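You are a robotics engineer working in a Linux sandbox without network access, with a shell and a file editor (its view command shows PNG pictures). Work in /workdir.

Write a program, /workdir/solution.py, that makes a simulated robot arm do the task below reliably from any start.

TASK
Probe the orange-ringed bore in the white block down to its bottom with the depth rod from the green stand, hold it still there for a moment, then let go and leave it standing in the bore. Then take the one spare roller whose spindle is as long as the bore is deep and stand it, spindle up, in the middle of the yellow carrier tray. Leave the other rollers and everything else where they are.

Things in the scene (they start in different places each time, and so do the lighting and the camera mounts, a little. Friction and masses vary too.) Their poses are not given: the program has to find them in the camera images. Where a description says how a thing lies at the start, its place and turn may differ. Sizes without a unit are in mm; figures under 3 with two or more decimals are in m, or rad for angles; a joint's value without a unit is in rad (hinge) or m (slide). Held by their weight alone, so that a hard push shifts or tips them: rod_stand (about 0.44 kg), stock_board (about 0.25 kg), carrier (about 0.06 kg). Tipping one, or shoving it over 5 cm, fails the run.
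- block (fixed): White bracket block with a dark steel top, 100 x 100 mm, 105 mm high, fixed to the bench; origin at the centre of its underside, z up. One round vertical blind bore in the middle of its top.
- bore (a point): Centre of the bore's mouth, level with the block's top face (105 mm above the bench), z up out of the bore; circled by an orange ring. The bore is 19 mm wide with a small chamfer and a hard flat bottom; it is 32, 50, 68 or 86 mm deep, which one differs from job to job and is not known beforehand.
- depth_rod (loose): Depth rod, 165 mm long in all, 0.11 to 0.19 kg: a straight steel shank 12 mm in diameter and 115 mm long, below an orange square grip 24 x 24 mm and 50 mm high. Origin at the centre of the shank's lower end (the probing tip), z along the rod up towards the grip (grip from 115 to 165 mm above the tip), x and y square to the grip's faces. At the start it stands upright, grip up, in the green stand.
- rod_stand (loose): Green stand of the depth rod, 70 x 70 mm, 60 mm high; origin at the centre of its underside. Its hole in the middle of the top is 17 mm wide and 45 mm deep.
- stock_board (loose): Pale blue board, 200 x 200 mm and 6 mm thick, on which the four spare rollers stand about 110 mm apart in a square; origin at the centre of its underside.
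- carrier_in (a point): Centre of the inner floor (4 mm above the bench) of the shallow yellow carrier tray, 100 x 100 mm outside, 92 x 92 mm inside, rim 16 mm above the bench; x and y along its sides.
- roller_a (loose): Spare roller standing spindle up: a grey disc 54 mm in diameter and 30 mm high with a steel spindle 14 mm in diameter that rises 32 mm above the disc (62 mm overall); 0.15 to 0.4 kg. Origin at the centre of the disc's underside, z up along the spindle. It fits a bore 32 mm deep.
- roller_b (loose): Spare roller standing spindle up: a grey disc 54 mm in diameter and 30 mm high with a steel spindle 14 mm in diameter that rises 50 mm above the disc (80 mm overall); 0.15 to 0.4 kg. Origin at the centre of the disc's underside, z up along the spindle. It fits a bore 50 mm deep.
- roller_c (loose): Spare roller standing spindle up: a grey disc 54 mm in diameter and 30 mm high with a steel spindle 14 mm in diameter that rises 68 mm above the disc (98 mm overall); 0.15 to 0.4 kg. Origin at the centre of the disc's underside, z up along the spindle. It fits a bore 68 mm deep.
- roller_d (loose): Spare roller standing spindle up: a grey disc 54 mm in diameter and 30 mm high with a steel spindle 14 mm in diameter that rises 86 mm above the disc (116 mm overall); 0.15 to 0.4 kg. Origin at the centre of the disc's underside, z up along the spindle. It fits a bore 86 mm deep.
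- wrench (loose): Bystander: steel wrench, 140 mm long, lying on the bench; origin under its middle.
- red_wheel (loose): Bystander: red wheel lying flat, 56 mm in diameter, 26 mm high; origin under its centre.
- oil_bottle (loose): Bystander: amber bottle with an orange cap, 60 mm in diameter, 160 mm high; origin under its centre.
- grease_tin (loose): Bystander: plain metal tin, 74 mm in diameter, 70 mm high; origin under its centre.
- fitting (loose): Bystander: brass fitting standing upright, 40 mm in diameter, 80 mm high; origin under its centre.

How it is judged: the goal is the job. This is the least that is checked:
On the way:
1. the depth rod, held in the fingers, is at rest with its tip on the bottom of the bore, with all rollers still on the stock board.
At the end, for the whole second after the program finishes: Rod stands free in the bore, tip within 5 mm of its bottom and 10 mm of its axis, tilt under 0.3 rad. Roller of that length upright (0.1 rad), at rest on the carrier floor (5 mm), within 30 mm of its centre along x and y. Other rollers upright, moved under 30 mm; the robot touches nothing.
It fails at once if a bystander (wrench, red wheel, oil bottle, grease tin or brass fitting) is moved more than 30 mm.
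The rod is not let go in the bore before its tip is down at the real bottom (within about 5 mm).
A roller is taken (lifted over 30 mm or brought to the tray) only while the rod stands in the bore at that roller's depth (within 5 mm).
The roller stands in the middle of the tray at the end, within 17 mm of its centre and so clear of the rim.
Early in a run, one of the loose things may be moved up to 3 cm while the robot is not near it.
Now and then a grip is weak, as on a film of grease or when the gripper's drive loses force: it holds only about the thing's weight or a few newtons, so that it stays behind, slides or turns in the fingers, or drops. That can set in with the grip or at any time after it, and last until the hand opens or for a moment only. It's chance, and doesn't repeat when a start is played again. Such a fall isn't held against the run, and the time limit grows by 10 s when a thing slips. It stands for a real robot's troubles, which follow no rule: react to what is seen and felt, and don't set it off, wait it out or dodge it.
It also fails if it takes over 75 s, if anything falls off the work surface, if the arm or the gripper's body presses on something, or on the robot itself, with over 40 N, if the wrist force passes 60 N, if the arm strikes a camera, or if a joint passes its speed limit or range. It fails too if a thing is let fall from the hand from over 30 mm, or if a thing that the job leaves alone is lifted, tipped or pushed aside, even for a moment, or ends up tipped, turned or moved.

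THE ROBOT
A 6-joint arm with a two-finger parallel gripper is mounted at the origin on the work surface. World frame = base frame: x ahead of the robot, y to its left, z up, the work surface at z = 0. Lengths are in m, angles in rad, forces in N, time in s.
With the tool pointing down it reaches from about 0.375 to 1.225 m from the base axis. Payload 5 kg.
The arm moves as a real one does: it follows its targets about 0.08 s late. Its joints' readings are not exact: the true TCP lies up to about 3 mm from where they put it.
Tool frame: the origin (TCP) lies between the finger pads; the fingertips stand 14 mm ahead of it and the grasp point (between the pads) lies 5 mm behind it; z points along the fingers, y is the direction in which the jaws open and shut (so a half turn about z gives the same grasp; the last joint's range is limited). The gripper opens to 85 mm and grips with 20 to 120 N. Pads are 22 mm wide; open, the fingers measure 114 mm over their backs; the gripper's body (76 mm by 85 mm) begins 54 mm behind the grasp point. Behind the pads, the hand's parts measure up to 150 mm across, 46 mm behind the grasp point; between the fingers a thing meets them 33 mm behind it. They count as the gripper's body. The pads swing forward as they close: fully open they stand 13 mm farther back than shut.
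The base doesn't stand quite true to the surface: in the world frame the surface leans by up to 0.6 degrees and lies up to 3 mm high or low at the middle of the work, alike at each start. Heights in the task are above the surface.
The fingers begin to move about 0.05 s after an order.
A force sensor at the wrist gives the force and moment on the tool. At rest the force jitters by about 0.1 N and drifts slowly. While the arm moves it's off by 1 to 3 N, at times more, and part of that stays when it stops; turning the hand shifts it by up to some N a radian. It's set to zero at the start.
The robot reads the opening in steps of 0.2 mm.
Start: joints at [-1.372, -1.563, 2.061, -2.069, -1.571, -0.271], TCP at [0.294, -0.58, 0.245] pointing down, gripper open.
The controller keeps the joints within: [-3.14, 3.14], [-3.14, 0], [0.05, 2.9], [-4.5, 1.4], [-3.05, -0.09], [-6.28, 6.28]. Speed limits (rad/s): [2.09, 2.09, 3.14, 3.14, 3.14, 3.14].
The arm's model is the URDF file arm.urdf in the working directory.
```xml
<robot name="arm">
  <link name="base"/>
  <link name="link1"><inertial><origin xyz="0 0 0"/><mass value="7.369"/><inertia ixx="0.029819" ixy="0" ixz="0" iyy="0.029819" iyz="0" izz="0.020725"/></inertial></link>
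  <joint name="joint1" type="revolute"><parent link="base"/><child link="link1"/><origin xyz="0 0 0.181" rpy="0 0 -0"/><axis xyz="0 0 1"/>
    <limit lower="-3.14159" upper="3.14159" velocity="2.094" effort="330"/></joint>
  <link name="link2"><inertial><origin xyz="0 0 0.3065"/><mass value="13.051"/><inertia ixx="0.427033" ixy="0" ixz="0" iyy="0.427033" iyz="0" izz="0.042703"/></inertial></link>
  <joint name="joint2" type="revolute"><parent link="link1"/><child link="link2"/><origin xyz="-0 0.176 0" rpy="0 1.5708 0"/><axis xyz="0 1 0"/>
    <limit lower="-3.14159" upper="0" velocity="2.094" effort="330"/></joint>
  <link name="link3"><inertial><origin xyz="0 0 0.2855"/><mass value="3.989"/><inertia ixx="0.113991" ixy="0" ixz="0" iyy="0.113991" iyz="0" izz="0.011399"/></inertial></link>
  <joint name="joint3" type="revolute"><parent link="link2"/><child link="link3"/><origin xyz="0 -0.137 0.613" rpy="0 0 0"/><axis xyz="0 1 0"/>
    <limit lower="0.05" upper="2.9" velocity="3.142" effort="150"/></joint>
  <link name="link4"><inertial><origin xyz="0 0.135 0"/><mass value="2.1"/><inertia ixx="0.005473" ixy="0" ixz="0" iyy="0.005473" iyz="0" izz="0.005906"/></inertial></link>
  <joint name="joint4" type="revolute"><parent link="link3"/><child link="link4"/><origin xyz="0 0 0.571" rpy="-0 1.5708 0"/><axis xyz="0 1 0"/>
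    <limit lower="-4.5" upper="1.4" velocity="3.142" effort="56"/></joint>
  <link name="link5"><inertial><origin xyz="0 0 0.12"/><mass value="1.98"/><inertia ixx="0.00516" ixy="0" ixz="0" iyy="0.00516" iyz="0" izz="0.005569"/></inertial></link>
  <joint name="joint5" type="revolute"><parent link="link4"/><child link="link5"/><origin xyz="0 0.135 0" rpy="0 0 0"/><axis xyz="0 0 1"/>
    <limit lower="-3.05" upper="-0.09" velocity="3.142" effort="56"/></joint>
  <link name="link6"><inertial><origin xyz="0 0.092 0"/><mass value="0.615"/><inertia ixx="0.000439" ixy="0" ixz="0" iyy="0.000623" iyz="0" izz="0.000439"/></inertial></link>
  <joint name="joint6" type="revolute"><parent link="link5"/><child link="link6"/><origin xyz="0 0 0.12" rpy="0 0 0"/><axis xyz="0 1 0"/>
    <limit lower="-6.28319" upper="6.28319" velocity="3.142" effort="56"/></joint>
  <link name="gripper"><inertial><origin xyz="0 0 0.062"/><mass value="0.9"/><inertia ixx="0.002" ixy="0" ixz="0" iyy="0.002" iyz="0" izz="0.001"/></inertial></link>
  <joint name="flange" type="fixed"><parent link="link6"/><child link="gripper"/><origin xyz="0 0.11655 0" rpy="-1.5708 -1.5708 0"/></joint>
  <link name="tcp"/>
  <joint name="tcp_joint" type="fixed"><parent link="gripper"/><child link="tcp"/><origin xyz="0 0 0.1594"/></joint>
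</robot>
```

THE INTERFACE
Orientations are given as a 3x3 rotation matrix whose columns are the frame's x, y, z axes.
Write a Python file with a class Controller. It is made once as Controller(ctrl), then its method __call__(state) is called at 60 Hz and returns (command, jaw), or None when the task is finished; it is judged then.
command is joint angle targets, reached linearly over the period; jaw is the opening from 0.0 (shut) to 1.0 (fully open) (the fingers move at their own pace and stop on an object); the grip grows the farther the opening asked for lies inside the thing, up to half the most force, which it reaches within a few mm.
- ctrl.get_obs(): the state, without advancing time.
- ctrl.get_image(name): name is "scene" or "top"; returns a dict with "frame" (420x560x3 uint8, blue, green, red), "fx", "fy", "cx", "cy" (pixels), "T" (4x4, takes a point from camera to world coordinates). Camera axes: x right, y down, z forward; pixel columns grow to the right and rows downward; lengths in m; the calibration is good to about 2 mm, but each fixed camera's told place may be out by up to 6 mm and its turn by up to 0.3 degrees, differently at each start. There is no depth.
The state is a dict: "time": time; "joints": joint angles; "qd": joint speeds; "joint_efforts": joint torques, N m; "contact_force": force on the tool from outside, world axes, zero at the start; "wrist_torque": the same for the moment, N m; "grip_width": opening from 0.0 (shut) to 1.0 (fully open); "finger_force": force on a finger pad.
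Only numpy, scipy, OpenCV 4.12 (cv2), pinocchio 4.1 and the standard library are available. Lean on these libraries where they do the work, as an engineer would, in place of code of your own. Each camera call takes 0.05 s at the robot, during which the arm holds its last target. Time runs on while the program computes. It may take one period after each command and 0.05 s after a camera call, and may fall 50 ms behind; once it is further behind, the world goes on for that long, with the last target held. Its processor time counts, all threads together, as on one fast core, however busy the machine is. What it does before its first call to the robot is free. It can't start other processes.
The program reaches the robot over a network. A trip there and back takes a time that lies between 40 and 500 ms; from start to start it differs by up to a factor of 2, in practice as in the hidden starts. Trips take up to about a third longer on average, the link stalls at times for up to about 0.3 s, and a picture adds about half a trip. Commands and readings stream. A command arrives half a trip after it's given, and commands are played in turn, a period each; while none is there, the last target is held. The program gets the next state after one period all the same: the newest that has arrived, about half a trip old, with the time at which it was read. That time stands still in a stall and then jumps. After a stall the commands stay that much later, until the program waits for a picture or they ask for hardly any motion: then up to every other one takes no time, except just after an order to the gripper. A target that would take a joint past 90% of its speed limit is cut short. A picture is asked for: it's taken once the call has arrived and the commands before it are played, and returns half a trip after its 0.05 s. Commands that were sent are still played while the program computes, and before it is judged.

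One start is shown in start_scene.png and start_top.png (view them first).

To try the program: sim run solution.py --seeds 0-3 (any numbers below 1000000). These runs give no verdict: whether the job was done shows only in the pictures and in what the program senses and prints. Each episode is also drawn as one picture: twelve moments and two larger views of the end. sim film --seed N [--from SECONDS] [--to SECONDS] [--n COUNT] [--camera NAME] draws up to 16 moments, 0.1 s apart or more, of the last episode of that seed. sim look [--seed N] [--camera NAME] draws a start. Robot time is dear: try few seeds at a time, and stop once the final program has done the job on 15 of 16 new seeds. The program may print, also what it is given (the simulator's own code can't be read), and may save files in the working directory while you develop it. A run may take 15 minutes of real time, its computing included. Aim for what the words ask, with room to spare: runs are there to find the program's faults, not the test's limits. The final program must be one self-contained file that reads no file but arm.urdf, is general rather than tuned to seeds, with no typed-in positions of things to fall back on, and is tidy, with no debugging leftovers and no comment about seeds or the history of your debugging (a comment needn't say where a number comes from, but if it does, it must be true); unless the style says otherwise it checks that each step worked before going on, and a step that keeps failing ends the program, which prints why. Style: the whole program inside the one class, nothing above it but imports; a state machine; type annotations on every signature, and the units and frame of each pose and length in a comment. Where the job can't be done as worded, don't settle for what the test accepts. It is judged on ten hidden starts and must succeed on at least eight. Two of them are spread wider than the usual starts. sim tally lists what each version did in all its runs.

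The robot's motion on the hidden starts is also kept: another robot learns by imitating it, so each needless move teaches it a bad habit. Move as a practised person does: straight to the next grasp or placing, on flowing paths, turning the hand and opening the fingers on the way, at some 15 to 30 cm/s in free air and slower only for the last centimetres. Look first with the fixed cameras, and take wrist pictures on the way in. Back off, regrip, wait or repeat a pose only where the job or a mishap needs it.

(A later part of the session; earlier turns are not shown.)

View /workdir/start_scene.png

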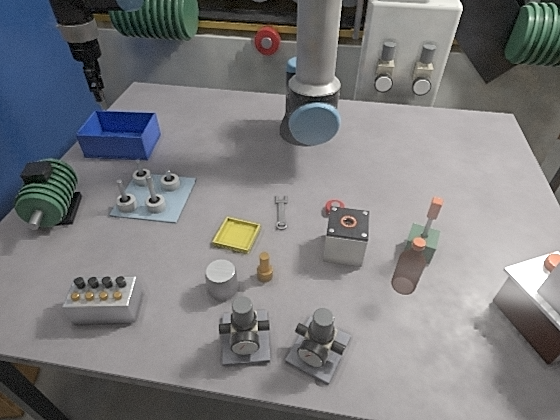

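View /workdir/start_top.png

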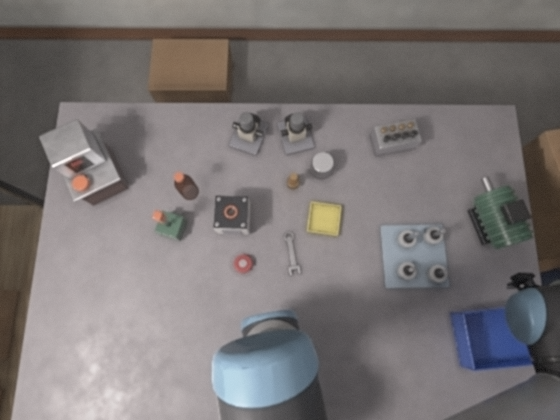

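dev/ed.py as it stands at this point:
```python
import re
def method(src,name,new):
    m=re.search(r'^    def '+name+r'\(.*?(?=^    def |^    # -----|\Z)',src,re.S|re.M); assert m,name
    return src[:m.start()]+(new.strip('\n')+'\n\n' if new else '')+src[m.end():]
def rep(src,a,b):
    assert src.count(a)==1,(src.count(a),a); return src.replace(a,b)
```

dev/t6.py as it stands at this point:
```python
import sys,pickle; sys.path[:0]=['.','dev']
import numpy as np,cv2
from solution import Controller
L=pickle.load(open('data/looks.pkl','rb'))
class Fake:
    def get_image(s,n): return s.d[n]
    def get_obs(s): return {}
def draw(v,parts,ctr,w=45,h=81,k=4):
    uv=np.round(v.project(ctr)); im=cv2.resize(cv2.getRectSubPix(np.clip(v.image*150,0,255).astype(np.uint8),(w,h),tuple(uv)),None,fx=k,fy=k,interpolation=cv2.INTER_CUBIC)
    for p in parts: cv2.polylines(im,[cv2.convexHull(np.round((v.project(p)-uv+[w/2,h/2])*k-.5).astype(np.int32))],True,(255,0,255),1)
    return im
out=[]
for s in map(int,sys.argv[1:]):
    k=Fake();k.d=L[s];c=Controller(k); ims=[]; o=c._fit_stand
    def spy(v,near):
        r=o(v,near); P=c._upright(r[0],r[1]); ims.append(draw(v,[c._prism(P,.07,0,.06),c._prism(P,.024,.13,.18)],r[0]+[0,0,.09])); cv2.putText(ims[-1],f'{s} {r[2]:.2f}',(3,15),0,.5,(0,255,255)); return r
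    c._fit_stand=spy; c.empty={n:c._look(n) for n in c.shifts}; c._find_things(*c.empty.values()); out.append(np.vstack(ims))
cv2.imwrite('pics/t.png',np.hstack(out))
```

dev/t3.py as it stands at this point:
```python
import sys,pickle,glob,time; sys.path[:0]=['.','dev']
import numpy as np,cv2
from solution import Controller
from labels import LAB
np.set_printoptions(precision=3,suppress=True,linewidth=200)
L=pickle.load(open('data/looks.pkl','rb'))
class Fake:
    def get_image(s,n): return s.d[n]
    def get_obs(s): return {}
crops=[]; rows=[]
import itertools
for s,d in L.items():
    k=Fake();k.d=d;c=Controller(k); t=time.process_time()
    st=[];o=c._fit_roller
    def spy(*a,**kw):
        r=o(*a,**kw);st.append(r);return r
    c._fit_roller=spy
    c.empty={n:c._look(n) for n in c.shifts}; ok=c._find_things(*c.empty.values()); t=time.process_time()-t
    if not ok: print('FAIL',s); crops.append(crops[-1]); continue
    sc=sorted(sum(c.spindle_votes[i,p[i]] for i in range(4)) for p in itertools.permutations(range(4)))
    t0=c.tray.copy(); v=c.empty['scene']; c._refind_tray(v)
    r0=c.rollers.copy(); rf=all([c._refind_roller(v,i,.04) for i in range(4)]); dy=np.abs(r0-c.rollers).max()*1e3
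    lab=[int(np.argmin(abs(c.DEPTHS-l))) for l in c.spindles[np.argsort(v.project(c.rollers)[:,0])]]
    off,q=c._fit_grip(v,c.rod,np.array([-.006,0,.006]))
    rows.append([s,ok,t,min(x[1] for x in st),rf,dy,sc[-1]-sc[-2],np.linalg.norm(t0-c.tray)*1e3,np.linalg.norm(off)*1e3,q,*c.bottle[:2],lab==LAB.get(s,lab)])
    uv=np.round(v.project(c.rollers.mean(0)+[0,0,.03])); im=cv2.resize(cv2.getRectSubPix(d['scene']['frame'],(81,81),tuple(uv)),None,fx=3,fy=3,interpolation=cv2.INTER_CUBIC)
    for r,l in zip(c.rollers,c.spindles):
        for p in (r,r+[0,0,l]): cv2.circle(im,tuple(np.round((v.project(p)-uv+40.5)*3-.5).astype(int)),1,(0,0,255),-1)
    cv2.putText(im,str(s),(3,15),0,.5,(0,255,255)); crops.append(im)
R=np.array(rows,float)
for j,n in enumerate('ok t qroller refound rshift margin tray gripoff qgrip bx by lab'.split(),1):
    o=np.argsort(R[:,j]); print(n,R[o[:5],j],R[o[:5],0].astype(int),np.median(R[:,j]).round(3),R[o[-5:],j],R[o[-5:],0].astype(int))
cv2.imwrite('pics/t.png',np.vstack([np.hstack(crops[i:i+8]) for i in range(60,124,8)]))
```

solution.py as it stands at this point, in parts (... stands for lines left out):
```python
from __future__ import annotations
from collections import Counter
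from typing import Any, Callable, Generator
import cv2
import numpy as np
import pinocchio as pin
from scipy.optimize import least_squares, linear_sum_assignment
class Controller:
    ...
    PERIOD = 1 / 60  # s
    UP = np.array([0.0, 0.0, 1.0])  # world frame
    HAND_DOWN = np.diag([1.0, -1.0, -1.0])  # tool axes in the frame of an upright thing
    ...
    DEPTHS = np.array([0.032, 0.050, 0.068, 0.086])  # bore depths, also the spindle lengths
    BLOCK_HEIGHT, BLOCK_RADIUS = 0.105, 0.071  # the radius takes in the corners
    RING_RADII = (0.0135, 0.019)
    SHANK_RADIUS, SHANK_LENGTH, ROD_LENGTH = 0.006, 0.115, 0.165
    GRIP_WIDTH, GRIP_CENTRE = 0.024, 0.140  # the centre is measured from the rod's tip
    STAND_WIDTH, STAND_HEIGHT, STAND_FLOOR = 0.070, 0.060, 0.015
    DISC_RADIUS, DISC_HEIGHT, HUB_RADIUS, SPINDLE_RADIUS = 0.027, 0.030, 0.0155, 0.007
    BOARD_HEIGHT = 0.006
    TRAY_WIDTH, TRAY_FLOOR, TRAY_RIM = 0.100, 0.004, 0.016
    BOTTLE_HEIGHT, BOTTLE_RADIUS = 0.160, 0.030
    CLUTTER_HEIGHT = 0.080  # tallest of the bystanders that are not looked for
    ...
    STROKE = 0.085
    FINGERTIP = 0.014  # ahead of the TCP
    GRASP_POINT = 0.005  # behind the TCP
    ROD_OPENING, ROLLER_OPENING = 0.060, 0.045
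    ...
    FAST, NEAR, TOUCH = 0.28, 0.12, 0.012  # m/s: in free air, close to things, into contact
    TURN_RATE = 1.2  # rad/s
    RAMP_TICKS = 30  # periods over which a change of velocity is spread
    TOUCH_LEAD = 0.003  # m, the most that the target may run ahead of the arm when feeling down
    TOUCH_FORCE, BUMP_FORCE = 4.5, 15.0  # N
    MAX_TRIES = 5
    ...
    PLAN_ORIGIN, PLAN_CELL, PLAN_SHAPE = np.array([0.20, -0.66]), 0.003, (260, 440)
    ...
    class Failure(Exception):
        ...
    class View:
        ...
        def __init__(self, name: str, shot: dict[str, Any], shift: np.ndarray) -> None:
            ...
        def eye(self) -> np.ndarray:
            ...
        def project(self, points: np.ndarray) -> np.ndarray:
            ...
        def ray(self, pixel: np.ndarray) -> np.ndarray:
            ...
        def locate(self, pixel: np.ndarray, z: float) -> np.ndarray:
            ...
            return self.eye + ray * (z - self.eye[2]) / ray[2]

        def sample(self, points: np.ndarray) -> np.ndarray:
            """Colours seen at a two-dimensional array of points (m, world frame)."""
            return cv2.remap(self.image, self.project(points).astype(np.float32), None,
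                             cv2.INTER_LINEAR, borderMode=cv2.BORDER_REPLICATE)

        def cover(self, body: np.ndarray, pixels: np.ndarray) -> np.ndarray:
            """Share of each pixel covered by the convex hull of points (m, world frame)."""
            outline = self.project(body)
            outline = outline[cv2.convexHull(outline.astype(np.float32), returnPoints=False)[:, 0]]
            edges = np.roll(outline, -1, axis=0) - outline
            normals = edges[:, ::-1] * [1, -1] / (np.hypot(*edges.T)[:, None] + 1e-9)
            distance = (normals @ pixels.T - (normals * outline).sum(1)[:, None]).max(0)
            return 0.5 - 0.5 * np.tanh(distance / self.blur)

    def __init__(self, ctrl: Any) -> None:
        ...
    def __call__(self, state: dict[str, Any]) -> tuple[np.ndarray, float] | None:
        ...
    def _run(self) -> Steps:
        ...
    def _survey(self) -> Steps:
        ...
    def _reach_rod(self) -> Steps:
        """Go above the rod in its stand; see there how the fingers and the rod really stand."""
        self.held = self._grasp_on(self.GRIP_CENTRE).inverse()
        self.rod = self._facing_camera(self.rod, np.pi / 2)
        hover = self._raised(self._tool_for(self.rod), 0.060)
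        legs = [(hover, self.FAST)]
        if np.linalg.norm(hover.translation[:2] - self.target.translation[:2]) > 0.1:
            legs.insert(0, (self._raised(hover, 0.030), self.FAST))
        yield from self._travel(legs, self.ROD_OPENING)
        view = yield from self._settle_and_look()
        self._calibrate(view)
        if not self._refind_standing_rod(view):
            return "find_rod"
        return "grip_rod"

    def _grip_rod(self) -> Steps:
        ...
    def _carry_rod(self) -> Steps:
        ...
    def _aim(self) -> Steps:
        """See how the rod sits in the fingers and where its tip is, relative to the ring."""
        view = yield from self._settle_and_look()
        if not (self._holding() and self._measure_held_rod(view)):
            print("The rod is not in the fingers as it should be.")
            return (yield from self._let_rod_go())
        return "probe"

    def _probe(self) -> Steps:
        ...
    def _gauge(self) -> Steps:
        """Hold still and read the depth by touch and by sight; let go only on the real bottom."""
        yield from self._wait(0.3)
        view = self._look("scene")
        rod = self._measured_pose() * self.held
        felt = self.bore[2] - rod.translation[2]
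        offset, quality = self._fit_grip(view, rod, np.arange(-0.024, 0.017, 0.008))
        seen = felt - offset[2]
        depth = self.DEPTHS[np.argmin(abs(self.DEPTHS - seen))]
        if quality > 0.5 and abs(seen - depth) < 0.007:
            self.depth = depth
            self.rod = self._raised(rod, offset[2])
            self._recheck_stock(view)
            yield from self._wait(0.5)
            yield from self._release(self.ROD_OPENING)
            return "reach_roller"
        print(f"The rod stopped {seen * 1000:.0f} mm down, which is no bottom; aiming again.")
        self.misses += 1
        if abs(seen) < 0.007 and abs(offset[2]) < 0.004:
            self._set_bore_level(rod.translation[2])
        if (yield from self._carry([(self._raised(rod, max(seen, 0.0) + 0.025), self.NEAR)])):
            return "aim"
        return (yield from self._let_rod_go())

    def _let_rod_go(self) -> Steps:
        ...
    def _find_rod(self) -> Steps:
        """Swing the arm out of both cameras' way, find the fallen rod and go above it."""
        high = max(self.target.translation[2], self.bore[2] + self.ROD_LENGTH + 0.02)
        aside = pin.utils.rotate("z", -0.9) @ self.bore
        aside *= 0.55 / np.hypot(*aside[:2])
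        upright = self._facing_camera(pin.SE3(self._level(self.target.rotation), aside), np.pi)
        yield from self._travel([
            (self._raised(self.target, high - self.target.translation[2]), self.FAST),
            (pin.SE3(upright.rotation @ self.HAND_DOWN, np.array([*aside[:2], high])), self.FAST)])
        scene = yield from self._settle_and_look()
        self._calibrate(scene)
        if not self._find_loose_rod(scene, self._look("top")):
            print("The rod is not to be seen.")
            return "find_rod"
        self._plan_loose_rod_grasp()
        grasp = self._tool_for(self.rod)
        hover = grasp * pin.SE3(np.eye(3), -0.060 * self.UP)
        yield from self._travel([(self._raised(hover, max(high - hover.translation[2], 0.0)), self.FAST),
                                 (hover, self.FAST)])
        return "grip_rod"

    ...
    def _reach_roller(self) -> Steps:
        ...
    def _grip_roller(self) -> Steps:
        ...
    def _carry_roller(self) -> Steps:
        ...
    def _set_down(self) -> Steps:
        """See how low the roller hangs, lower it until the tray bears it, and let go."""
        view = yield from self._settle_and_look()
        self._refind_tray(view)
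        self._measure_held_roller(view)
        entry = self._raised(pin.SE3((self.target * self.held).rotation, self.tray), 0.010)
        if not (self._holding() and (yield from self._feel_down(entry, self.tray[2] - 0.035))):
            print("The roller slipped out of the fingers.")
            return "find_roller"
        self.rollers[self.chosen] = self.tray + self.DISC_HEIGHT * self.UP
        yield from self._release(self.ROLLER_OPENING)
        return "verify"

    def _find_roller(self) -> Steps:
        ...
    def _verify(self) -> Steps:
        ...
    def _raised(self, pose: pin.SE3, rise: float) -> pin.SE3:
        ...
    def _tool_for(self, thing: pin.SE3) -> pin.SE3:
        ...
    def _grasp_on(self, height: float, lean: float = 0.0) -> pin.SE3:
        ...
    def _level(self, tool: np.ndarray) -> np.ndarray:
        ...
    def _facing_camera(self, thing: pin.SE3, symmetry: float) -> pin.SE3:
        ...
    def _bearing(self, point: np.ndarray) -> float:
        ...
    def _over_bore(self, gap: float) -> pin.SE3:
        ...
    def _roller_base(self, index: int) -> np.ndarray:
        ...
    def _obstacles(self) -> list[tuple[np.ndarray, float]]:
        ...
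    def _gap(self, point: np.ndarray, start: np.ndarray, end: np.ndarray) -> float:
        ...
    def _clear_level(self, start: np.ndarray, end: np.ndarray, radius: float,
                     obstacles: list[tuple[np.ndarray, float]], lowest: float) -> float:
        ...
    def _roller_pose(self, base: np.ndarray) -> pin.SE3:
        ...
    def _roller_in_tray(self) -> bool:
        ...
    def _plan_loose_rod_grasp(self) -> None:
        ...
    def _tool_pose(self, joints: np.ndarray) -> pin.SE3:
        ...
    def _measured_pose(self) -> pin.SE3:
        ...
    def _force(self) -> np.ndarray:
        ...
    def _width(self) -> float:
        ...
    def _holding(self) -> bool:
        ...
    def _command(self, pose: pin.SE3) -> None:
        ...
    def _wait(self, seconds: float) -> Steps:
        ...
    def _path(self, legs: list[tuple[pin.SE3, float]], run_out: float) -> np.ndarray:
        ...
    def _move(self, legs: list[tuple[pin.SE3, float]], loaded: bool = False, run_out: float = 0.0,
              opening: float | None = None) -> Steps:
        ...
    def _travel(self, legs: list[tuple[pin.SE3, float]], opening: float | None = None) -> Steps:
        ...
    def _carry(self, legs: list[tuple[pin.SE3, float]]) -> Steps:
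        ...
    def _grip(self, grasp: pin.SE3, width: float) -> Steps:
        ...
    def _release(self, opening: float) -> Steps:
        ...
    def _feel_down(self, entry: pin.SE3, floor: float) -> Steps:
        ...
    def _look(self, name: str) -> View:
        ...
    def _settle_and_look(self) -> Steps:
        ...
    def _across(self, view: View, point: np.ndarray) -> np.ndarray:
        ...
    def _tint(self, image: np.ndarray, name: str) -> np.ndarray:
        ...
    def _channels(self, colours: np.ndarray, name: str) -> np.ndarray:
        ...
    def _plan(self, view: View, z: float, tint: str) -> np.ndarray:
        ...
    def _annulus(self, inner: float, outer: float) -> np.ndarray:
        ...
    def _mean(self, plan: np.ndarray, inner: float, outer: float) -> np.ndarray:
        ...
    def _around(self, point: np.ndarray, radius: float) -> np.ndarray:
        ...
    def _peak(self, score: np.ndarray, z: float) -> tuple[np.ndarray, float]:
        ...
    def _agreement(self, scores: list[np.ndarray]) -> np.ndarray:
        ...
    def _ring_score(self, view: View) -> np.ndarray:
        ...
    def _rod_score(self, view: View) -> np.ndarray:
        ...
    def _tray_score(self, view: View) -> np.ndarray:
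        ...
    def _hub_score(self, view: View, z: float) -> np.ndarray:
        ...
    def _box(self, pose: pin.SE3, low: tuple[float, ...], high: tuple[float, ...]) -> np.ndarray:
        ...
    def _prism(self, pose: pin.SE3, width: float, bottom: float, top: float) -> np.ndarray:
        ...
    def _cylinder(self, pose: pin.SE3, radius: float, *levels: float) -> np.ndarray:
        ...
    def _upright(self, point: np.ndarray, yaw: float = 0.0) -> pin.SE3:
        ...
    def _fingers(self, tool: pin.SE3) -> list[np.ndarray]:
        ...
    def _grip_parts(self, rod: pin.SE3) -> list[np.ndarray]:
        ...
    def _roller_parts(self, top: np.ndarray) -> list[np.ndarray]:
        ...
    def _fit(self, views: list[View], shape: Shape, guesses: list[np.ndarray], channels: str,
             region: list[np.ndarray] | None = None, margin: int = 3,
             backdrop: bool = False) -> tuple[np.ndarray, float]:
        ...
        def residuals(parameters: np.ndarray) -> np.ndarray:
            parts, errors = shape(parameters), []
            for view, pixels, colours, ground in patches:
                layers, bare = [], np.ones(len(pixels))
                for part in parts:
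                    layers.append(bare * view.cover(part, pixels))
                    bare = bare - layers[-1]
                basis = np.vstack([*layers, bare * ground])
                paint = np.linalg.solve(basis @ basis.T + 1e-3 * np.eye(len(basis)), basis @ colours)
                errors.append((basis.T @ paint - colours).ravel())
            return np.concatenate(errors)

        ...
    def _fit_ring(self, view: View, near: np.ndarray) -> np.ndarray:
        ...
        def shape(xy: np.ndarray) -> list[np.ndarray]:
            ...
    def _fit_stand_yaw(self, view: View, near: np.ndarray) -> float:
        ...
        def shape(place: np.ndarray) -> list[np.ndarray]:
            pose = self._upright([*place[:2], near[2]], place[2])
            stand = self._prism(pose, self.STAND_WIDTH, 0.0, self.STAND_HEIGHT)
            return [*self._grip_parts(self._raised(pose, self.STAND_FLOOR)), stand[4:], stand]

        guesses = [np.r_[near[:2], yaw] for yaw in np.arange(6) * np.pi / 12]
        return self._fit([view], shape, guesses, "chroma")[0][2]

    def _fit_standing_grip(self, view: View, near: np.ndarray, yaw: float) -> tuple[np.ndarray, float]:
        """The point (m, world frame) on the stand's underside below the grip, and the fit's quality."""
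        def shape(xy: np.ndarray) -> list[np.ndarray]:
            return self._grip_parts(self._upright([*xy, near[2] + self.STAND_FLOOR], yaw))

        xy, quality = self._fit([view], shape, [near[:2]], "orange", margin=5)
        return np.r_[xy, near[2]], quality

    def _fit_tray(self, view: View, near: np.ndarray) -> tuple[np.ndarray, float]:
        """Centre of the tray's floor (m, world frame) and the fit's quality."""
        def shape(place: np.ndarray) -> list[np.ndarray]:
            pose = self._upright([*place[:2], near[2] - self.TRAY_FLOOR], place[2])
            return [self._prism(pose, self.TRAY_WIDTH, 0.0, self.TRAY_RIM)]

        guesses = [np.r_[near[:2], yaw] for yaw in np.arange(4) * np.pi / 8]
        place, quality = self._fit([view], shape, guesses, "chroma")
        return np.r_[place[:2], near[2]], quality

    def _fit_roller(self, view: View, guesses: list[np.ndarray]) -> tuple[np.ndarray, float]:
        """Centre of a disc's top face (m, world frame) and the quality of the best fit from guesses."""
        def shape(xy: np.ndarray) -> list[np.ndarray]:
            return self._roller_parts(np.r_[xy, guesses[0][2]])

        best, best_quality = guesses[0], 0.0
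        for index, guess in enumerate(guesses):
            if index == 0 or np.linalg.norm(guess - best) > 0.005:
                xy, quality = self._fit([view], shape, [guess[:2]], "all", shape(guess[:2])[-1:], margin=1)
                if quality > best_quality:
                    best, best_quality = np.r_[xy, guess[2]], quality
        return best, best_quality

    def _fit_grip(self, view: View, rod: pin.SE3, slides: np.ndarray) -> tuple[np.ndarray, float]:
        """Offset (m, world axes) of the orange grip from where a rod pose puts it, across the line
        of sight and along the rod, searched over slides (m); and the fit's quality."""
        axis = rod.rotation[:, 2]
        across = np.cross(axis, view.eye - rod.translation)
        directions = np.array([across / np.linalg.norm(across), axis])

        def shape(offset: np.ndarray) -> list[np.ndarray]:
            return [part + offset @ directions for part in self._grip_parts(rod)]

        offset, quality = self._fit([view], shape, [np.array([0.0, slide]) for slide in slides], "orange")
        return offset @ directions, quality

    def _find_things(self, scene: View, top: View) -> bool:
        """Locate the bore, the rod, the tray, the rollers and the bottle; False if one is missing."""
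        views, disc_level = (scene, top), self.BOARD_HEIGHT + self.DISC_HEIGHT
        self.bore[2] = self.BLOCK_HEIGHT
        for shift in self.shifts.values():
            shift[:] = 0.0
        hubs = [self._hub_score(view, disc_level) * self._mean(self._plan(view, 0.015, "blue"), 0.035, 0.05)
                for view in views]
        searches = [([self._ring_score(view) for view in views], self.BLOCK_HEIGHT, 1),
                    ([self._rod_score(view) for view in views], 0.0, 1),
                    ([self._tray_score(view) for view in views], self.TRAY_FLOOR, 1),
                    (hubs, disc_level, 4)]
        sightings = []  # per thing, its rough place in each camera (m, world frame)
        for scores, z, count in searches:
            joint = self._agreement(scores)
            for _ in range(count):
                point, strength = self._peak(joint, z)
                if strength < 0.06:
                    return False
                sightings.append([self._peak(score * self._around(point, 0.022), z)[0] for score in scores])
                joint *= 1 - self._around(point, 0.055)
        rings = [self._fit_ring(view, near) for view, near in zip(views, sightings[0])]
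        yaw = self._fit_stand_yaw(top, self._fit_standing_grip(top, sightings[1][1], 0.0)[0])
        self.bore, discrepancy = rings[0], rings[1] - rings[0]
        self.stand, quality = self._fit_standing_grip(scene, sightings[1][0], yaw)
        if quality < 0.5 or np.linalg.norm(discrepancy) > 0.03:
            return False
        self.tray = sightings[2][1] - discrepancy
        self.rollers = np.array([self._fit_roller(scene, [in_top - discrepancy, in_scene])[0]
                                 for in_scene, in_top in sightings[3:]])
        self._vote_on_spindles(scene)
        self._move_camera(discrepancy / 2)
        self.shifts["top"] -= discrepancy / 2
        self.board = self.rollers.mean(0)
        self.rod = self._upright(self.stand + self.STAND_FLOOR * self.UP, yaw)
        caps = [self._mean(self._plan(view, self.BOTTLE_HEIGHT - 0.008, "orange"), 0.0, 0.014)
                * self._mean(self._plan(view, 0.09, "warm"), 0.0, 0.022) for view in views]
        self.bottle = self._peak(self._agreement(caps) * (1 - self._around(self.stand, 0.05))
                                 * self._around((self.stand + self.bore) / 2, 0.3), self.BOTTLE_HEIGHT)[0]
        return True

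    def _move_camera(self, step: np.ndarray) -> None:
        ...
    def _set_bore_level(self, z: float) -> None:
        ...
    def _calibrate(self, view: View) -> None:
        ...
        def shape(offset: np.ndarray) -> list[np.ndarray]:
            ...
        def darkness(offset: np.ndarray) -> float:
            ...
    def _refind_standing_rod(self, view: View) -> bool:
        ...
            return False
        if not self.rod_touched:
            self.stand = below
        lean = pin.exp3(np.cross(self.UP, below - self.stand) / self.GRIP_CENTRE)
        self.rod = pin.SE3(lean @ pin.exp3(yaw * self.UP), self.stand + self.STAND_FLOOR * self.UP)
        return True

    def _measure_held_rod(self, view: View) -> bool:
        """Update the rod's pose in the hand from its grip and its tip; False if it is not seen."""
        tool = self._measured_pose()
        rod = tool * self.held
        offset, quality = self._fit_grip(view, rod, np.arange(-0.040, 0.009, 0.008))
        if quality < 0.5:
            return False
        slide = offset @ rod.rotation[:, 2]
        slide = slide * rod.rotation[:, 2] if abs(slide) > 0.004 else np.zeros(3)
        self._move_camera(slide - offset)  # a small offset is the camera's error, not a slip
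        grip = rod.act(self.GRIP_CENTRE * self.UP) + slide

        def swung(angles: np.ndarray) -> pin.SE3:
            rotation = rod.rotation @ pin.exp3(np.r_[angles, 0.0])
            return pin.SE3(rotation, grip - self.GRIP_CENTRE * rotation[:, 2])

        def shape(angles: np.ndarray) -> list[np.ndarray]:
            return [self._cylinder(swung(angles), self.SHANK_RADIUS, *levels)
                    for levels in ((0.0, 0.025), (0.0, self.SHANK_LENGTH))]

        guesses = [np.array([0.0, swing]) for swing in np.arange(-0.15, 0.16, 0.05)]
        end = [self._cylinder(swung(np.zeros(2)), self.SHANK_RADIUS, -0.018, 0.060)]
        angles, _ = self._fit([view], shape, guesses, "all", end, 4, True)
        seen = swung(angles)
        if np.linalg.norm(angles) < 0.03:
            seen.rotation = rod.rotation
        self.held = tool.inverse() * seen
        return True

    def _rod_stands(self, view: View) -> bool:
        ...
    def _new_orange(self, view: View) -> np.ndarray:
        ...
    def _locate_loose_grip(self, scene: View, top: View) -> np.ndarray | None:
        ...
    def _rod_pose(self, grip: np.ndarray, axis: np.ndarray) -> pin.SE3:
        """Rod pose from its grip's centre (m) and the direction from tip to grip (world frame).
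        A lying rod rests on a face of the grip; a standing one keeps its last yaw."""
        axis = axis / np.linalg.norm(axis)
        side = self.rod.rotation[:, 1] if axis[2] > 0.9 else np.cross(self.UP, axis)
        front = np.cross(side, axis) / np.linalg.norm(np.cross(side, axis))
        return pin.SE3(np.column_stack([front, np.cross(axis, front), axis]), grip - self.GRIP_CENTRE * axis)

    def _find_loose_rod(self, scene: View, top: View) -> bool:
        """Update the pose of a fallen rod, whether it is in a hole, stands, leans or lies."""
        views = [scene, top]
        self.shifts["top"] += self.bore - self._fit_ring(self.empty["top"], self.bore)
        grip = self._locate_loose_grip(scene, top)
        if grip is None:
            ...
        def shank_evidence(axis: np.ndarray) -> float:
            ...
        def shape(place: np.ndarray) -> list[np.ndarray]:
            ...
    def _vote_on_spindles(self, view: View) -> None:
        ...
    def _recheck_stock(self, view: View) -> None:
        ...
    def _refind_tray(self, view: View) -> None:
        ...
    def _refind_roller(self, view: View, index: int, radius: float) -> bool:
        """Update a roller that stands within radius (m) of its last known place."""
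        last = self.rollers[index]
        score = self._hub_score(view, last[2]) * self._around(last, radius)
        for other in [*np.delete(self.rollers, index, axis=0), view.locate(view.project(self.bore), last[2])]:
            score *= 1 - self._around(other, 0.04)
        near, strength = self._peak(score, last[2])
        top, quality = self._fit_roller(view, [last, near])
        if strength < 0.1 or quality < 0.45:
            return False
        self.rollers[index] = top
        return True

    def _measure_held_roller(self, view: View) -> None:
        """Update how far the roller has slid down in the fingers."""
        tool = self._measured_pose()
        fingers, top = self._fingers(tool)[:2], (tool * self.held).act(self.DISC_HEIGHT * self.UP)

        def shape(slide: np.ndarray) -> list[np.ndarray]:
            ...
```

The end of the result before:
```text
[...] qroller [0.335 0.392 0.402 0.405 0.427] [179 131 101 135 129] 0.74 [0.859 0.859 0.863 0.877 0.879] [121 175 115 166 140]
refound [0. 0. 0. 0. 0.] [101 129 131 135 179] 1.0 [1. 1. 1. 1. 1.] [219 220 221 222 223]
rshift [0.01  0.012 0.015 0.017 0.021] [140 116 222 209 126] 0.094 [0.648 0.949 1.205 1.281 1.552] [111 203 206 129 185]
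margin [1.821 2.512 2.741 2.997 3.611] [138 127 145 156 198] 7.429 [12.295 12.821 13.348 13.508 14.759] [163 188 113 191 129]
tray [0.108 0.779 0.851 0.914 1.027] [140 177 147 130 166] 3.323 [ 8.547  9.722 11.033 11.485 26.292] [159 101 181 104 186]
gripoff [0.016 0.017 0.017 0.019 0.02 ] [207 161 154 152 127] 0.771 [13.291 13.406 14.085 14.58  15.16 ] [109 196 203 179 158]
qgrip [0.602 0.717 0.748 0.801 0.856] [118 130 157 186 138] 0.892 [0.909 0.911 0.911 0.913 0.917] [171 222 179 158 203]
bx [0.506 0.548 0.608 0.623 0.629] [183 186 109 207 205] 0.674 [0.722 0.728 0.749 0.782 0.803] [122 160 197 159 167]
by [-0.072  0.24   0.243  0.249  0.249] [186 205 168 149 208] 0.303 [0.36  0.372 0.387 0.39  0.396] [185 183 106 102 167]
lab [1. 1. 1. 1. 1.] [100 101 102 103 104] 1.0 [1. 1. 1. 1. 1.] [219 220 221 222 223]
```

```bash
cd /workdir; cat > dev/t7.py <<'E'
exec(open('dev/t6.py').read().split('out=[]')[0])
out=[]
for s in map(int,sys.argv[1:]):
    k=Fake();k.d=L[s];c=Controller(k); c.empty={n:c._look(n) for n in c.shifts}; c._find_things(*c.empty.values()); v=c.empty['scene']
    off,q=c._fit_grip(v,c.rod,np.array([-.006,0,.006])); g=c.rod.act(np.array([0,0,.14]))
    a=draw(v,c._grip_parts(c.rod),g,27,37,7); b=draw(v,[p+off for p in c._grip_parts(c.rod)],g,27,37,7)
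    im=v.image; v.image=np.repeat(c._channels(im.reshape(-1,3),'orange').reshape(420,560,1),3,2).astype(np.float32)*3
    out.append(np.vstack([a,b,draw(v,[],g,27,37,7)]))
cv2.imwrite('pics/t.png',np.hstack(out))
E
python3 dev/t7.py 109 196 203 179 158 118 130 157 101 102
```

View /workdir/pics/t.png

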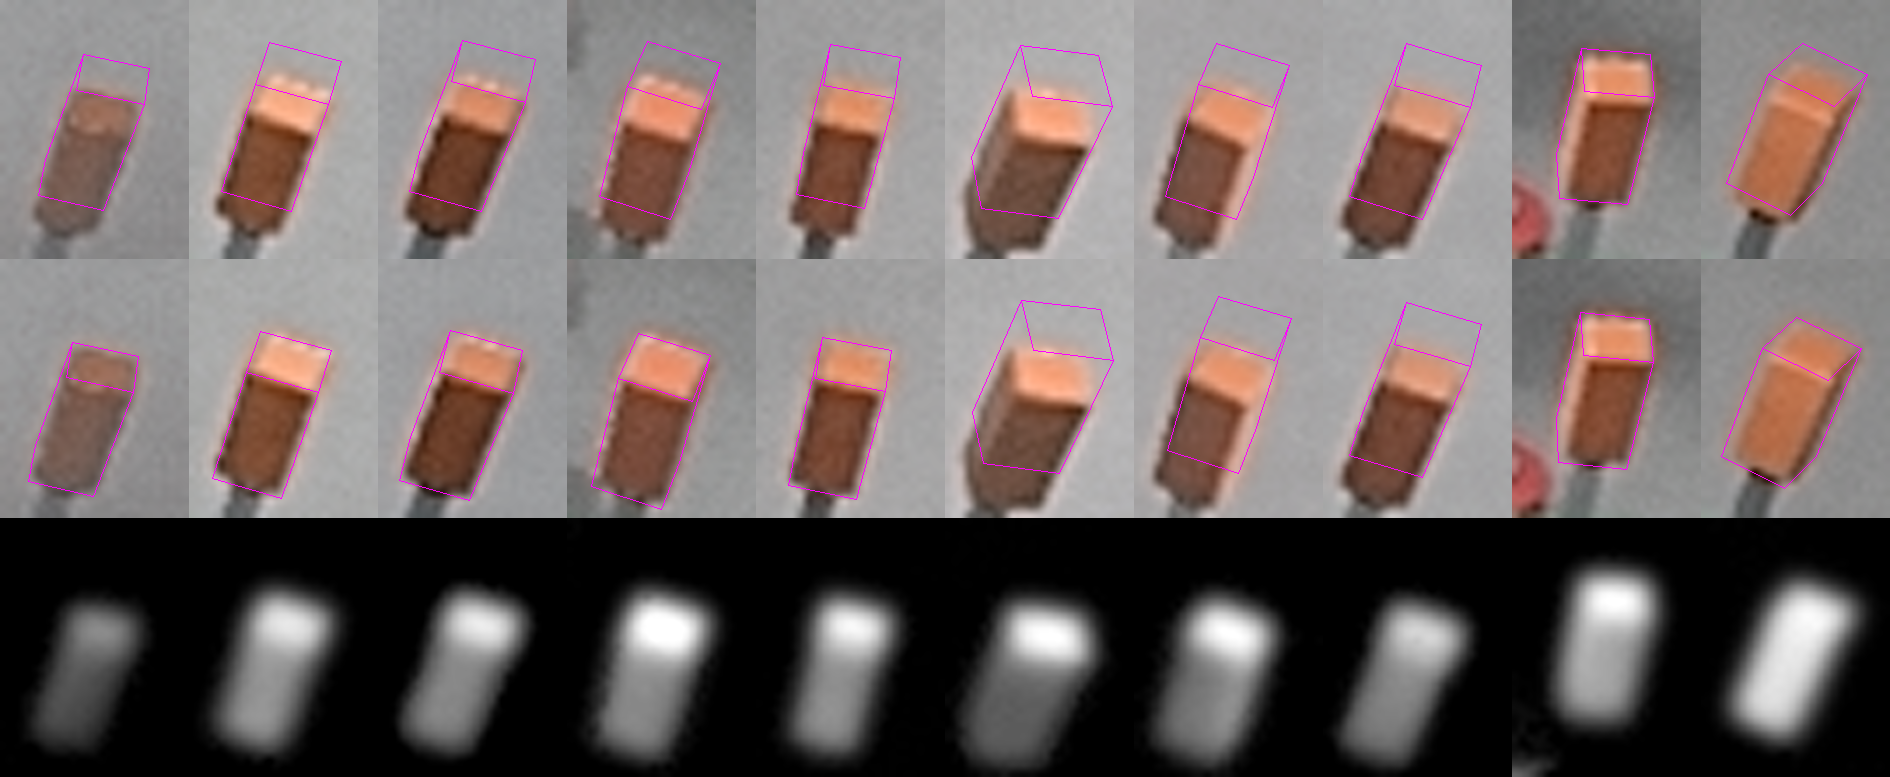

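```bash
cd /workdir; cat > dev/e3.py <<'E'
from ed import *
s=open('solution.py').read()
s=method(s,'_fit_standing_grip','''
    def _fit_standing_grip(self, view: View, near: np.ndarray, yaw: float) -> tuple[np.ndarray, float]:
        """The point (m, world frame) on the stand's underside below the grip, and the fit's quality."""
        rod = self._upright(near + self.STAND_FLOOR * self.UP, yaw)
        grip = rod.act(self.GRIP_CENTRE * self.UP)
        offset, quality = self._fit_grip(view, rod, -0.020, 0.020)
        return near + view.locate(view.project(grip + offset), grip[2]) - grip, quality
''')
s=rep(s,'rod: pin.SE3, slides: np.ndarray)','rod: pin.SE3, low: float, high: float)')
s=rep(s,'of sight and along the rod, searched over slides (m); and the fit\'s quality."""','of sight and along the rod, searched from low to high (m); and the fit\'s quality."""')
s=rep(s,'''        offset, quality = self._fit([view], shape, [np.array([0.0, slide]) for slide in slides], "orange")
''','''        guesses = [np.array([0.0, slide]) for slide in np.arange(low, high, 0.003)]
        offset, quality = self._fit([view], shape, guesses, "orange")
''')
s=rep(s,'np.arange(-0.024, 0.017, 0.008))','-0.024, 0.018)')
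s=rep(s,'np.arange(-0.040, 0.009, 0.008))','-0.042, 0.012)')
s=rep(s,'def cover(self, body: np.ndarray, pixels: np.ndarray)','def cover(self, body: np.ndarray, pixels: np.ndarray, blur: float)')
s=rep(s,'''Share of each pixel covered by the convex hull of points (m, world frame)."""''','''Share of each pixel covered by the convex hull of points (m, world frame), with
            its edge spread by a further blur (pixels)."""''')
s=rep(s,'distance / self.blur','distance / np.hypot(self.blur, blur)')
s=rep(s,'view.cover(part, pixels))','view.cover(part, pixels, 0.0 if channels == "all" else 1.2))')
s=rep(s,'self._fit_stand_yaw(top, self._fit_standing_grip(top, sightings[1][1], 0.0)[0])','self._fit_stand_yaw(top, sightings[1][1])')
s=method(s,'_fit_roller','''
    def _fit_roller(self, view: View, guesses: list[np.ndarray],
                    in_front: list[np.ndarray]) -> tuple[np.ndarray, float]:
        """Centre of a disc's top face (m, world frame) and the quality of the best fit from guesses,
        allowing for convex bodies (m, world frame) that may hide part of it."""
        def shape(xy: np.ndarray) -> list[np.ndarray]:
            return in_front + self._roller_parts(np.r_[xy, guesses[0][2]])

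        best, best_quality = guesses[0], 0.0
        for index, guess in enumerate(guesses):
            if index == 0 or np.linalg.norm(guess - best) > 0.005:
                xy, quality = self._fit([view], shape, [guess[:2]], "all", shape(guess[:2])[-1:], margin=1)
                if quality > best_quality:
                    best, best_quality = np.r_[xy, guess[2]], quality
        return best, best_quality

    def _spindles_in_front(self, view: View, index: int) -> list[np.ndarray]:
        """Ends and shafts (m, world frame) of the spindles that are seen against a roller's disc."""
        disc, parts = self.rollers[index], []
        for top, length in zip(np.delete(self.rollers, index, axis=0), np.delete(self.spindles, index)):
            behind_end = view.locate(view.project(top + length * self.UP), disc[2])
            if self._gap(disc, top, behind_end) < self.DISC_RADIUS + 0.015:
                parts += [self._cylinder(self._upright(top), self.SPINDLE_RADIUS, *levels)
                          for levels in ((length,), (0.0, length))]
        return parts
''')
s=rep(s,'[in_top - discrepancy, in_scene])','[in_top - discrepancy, in_scene], [])')
s=rep(s,'self._fit_roller(view, [last, near])','self._fit_roller(view, [last, near], self._spindles_in_front(view, index))')
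s=rep(s,'strength < 0.1 or quality < 0.45','strength < 0.1 or quality < 0.4')
open('solution.py','w').write(s)
E
python3 dev/e3.py; sed -i 's/np.array(\[-.006,0,.006\])/-.012,.012/; s/min(x\[1\] for x in st)/min(x[1] for x in st[4:])/' dev/t3.py dev/t7.py; python3 dev/t3.py
cat > dev/view.py <<'E'
import sys,pickle,glob,cv2,numpy as np
sys.path.insert(0,'.')
np.set_printoptions(precision=4,suppress=True,linewidth=200)
rows=[]
want=['_calibrate','_fit_grip','_measure_held_rod','_measure_held_roller','_fit_ring','_find_loose_rod']
for f in sorted(glob.glob('data/run_*'))[-int(sys.argv[1]):]:
    d=pickle.load(open(f,'rb')); row=[]
    for i,n,cam,parts,x,q in d['fits']:
        if n not in want or (cam=='top' and n!='_find_loose_rod'): continue
        sh=d['shots'][i]
        if sh['name']!=cam: sh=d['shots'][i-1]
        P=np.vstack(parts); uv=np.round((P.min(0)+P.max(0))/2)
        if n=='_measure_held_rod': uv=np.round(parts[0].mean(0))
        im=cv2.resize(cv2.getRectSubPix(sh['shot']['frame'],(45,55),tuple(uv)),None,fx=4,fy=4,interpolation=cv2.INTER_CUBIC)
        for p in parts: cv2.polylines(im,[cv2.convexHull(np.round((p-uv+[22.5,27.5])*4-.5).astype(np.int32))],True,(255,0,255),1)
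        cv2.putText(im,f"{sh['state']} {q:.2f}",(2,12),0,.45,(0,255,255)); cv2.putText(im,str((x*1e3).round(1)),(2,214),0,.45,(0,255,255)); row.append(im)
    for j in range(0,len(row),11): r=row[j:j+11]; rows.append(np.hstack(r+[r[0]*0]*(11-len(r))))
cv2.imwrite('pics/t.png',np.vstack(rows))
E
```

```text
FAIL 182
ok [1. 1. 1. 1. 1.] [100 101 102 103 104] 1.0 [1. 1. 1. 1. 1.] [219 220 221 222 223]
t [0.207 0.236 0.249 0.253 0.258] [183 130 155 184 171] 0.333 [0.475 0.478 0.497 0.57  0.593] [198 116 200 202 117]
qroller [0.441 0.446 0.467 0.579 0.59 ] [168 129 188 190 154] 0.76 [0.861 0.871 0.884 0.884 0.884] [122 112 115 140 166]
refound [1. 1. 1. 1. 1.] [100 101 102 103 104] 1.0 [1. 1. 1. 1. 1.] [219 220 221 222 223]
rshift [0.011 0.011 0.017 0.021 0.025] [140 116 222 123 139] 0.134 [1.578 2.171 3.256 3.762 8.457] [185 206 190 179 101]
margin [1.822 2.512 2.751 2.983 3.585] [138 127 145 156 217] 7.432 [12.306 12.827 13.348 13.475 14.703] [163 188 113 191 129]
tray [0.264 0.769 0.844 0.854 0.91 ] [140 147 130 177 166] 3.335 [ 8.659  9.763 10.928 11.683 27.055] [159 101 181 104 186]
gripoff [0. 0. 0. 0. 0.] [124 183 203 156 219] 0.0 [0. 0. 0. 0. 0.] [218 220 223 177 184]
qgrip [0.856 0.897 0.9   0.901 0.902] [186 163 110 138 174] 0.933 [0.946 0.946 0.946 0.946 0.947] [141 198 150 124 185]
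bx [0.506 0.548 0.608 0.623 0.629] [183 186 109 207 205] 0.674 [0.722 0.728 0.749 0.782 0.803] [122 160 197 159 167]
by [-0.072  0.24   0.243  0.249  0.249] [186 205 168 149 208] 0.303 [0.36  0.372 0.387 0.39  0.396] [185 183 106 102 167]
lab [0. 1. 1. 1. 1.] [101 100 102 103 104] 1.0 [1. 1. 1. 1. 1.] [219 220 221 222 223]
```

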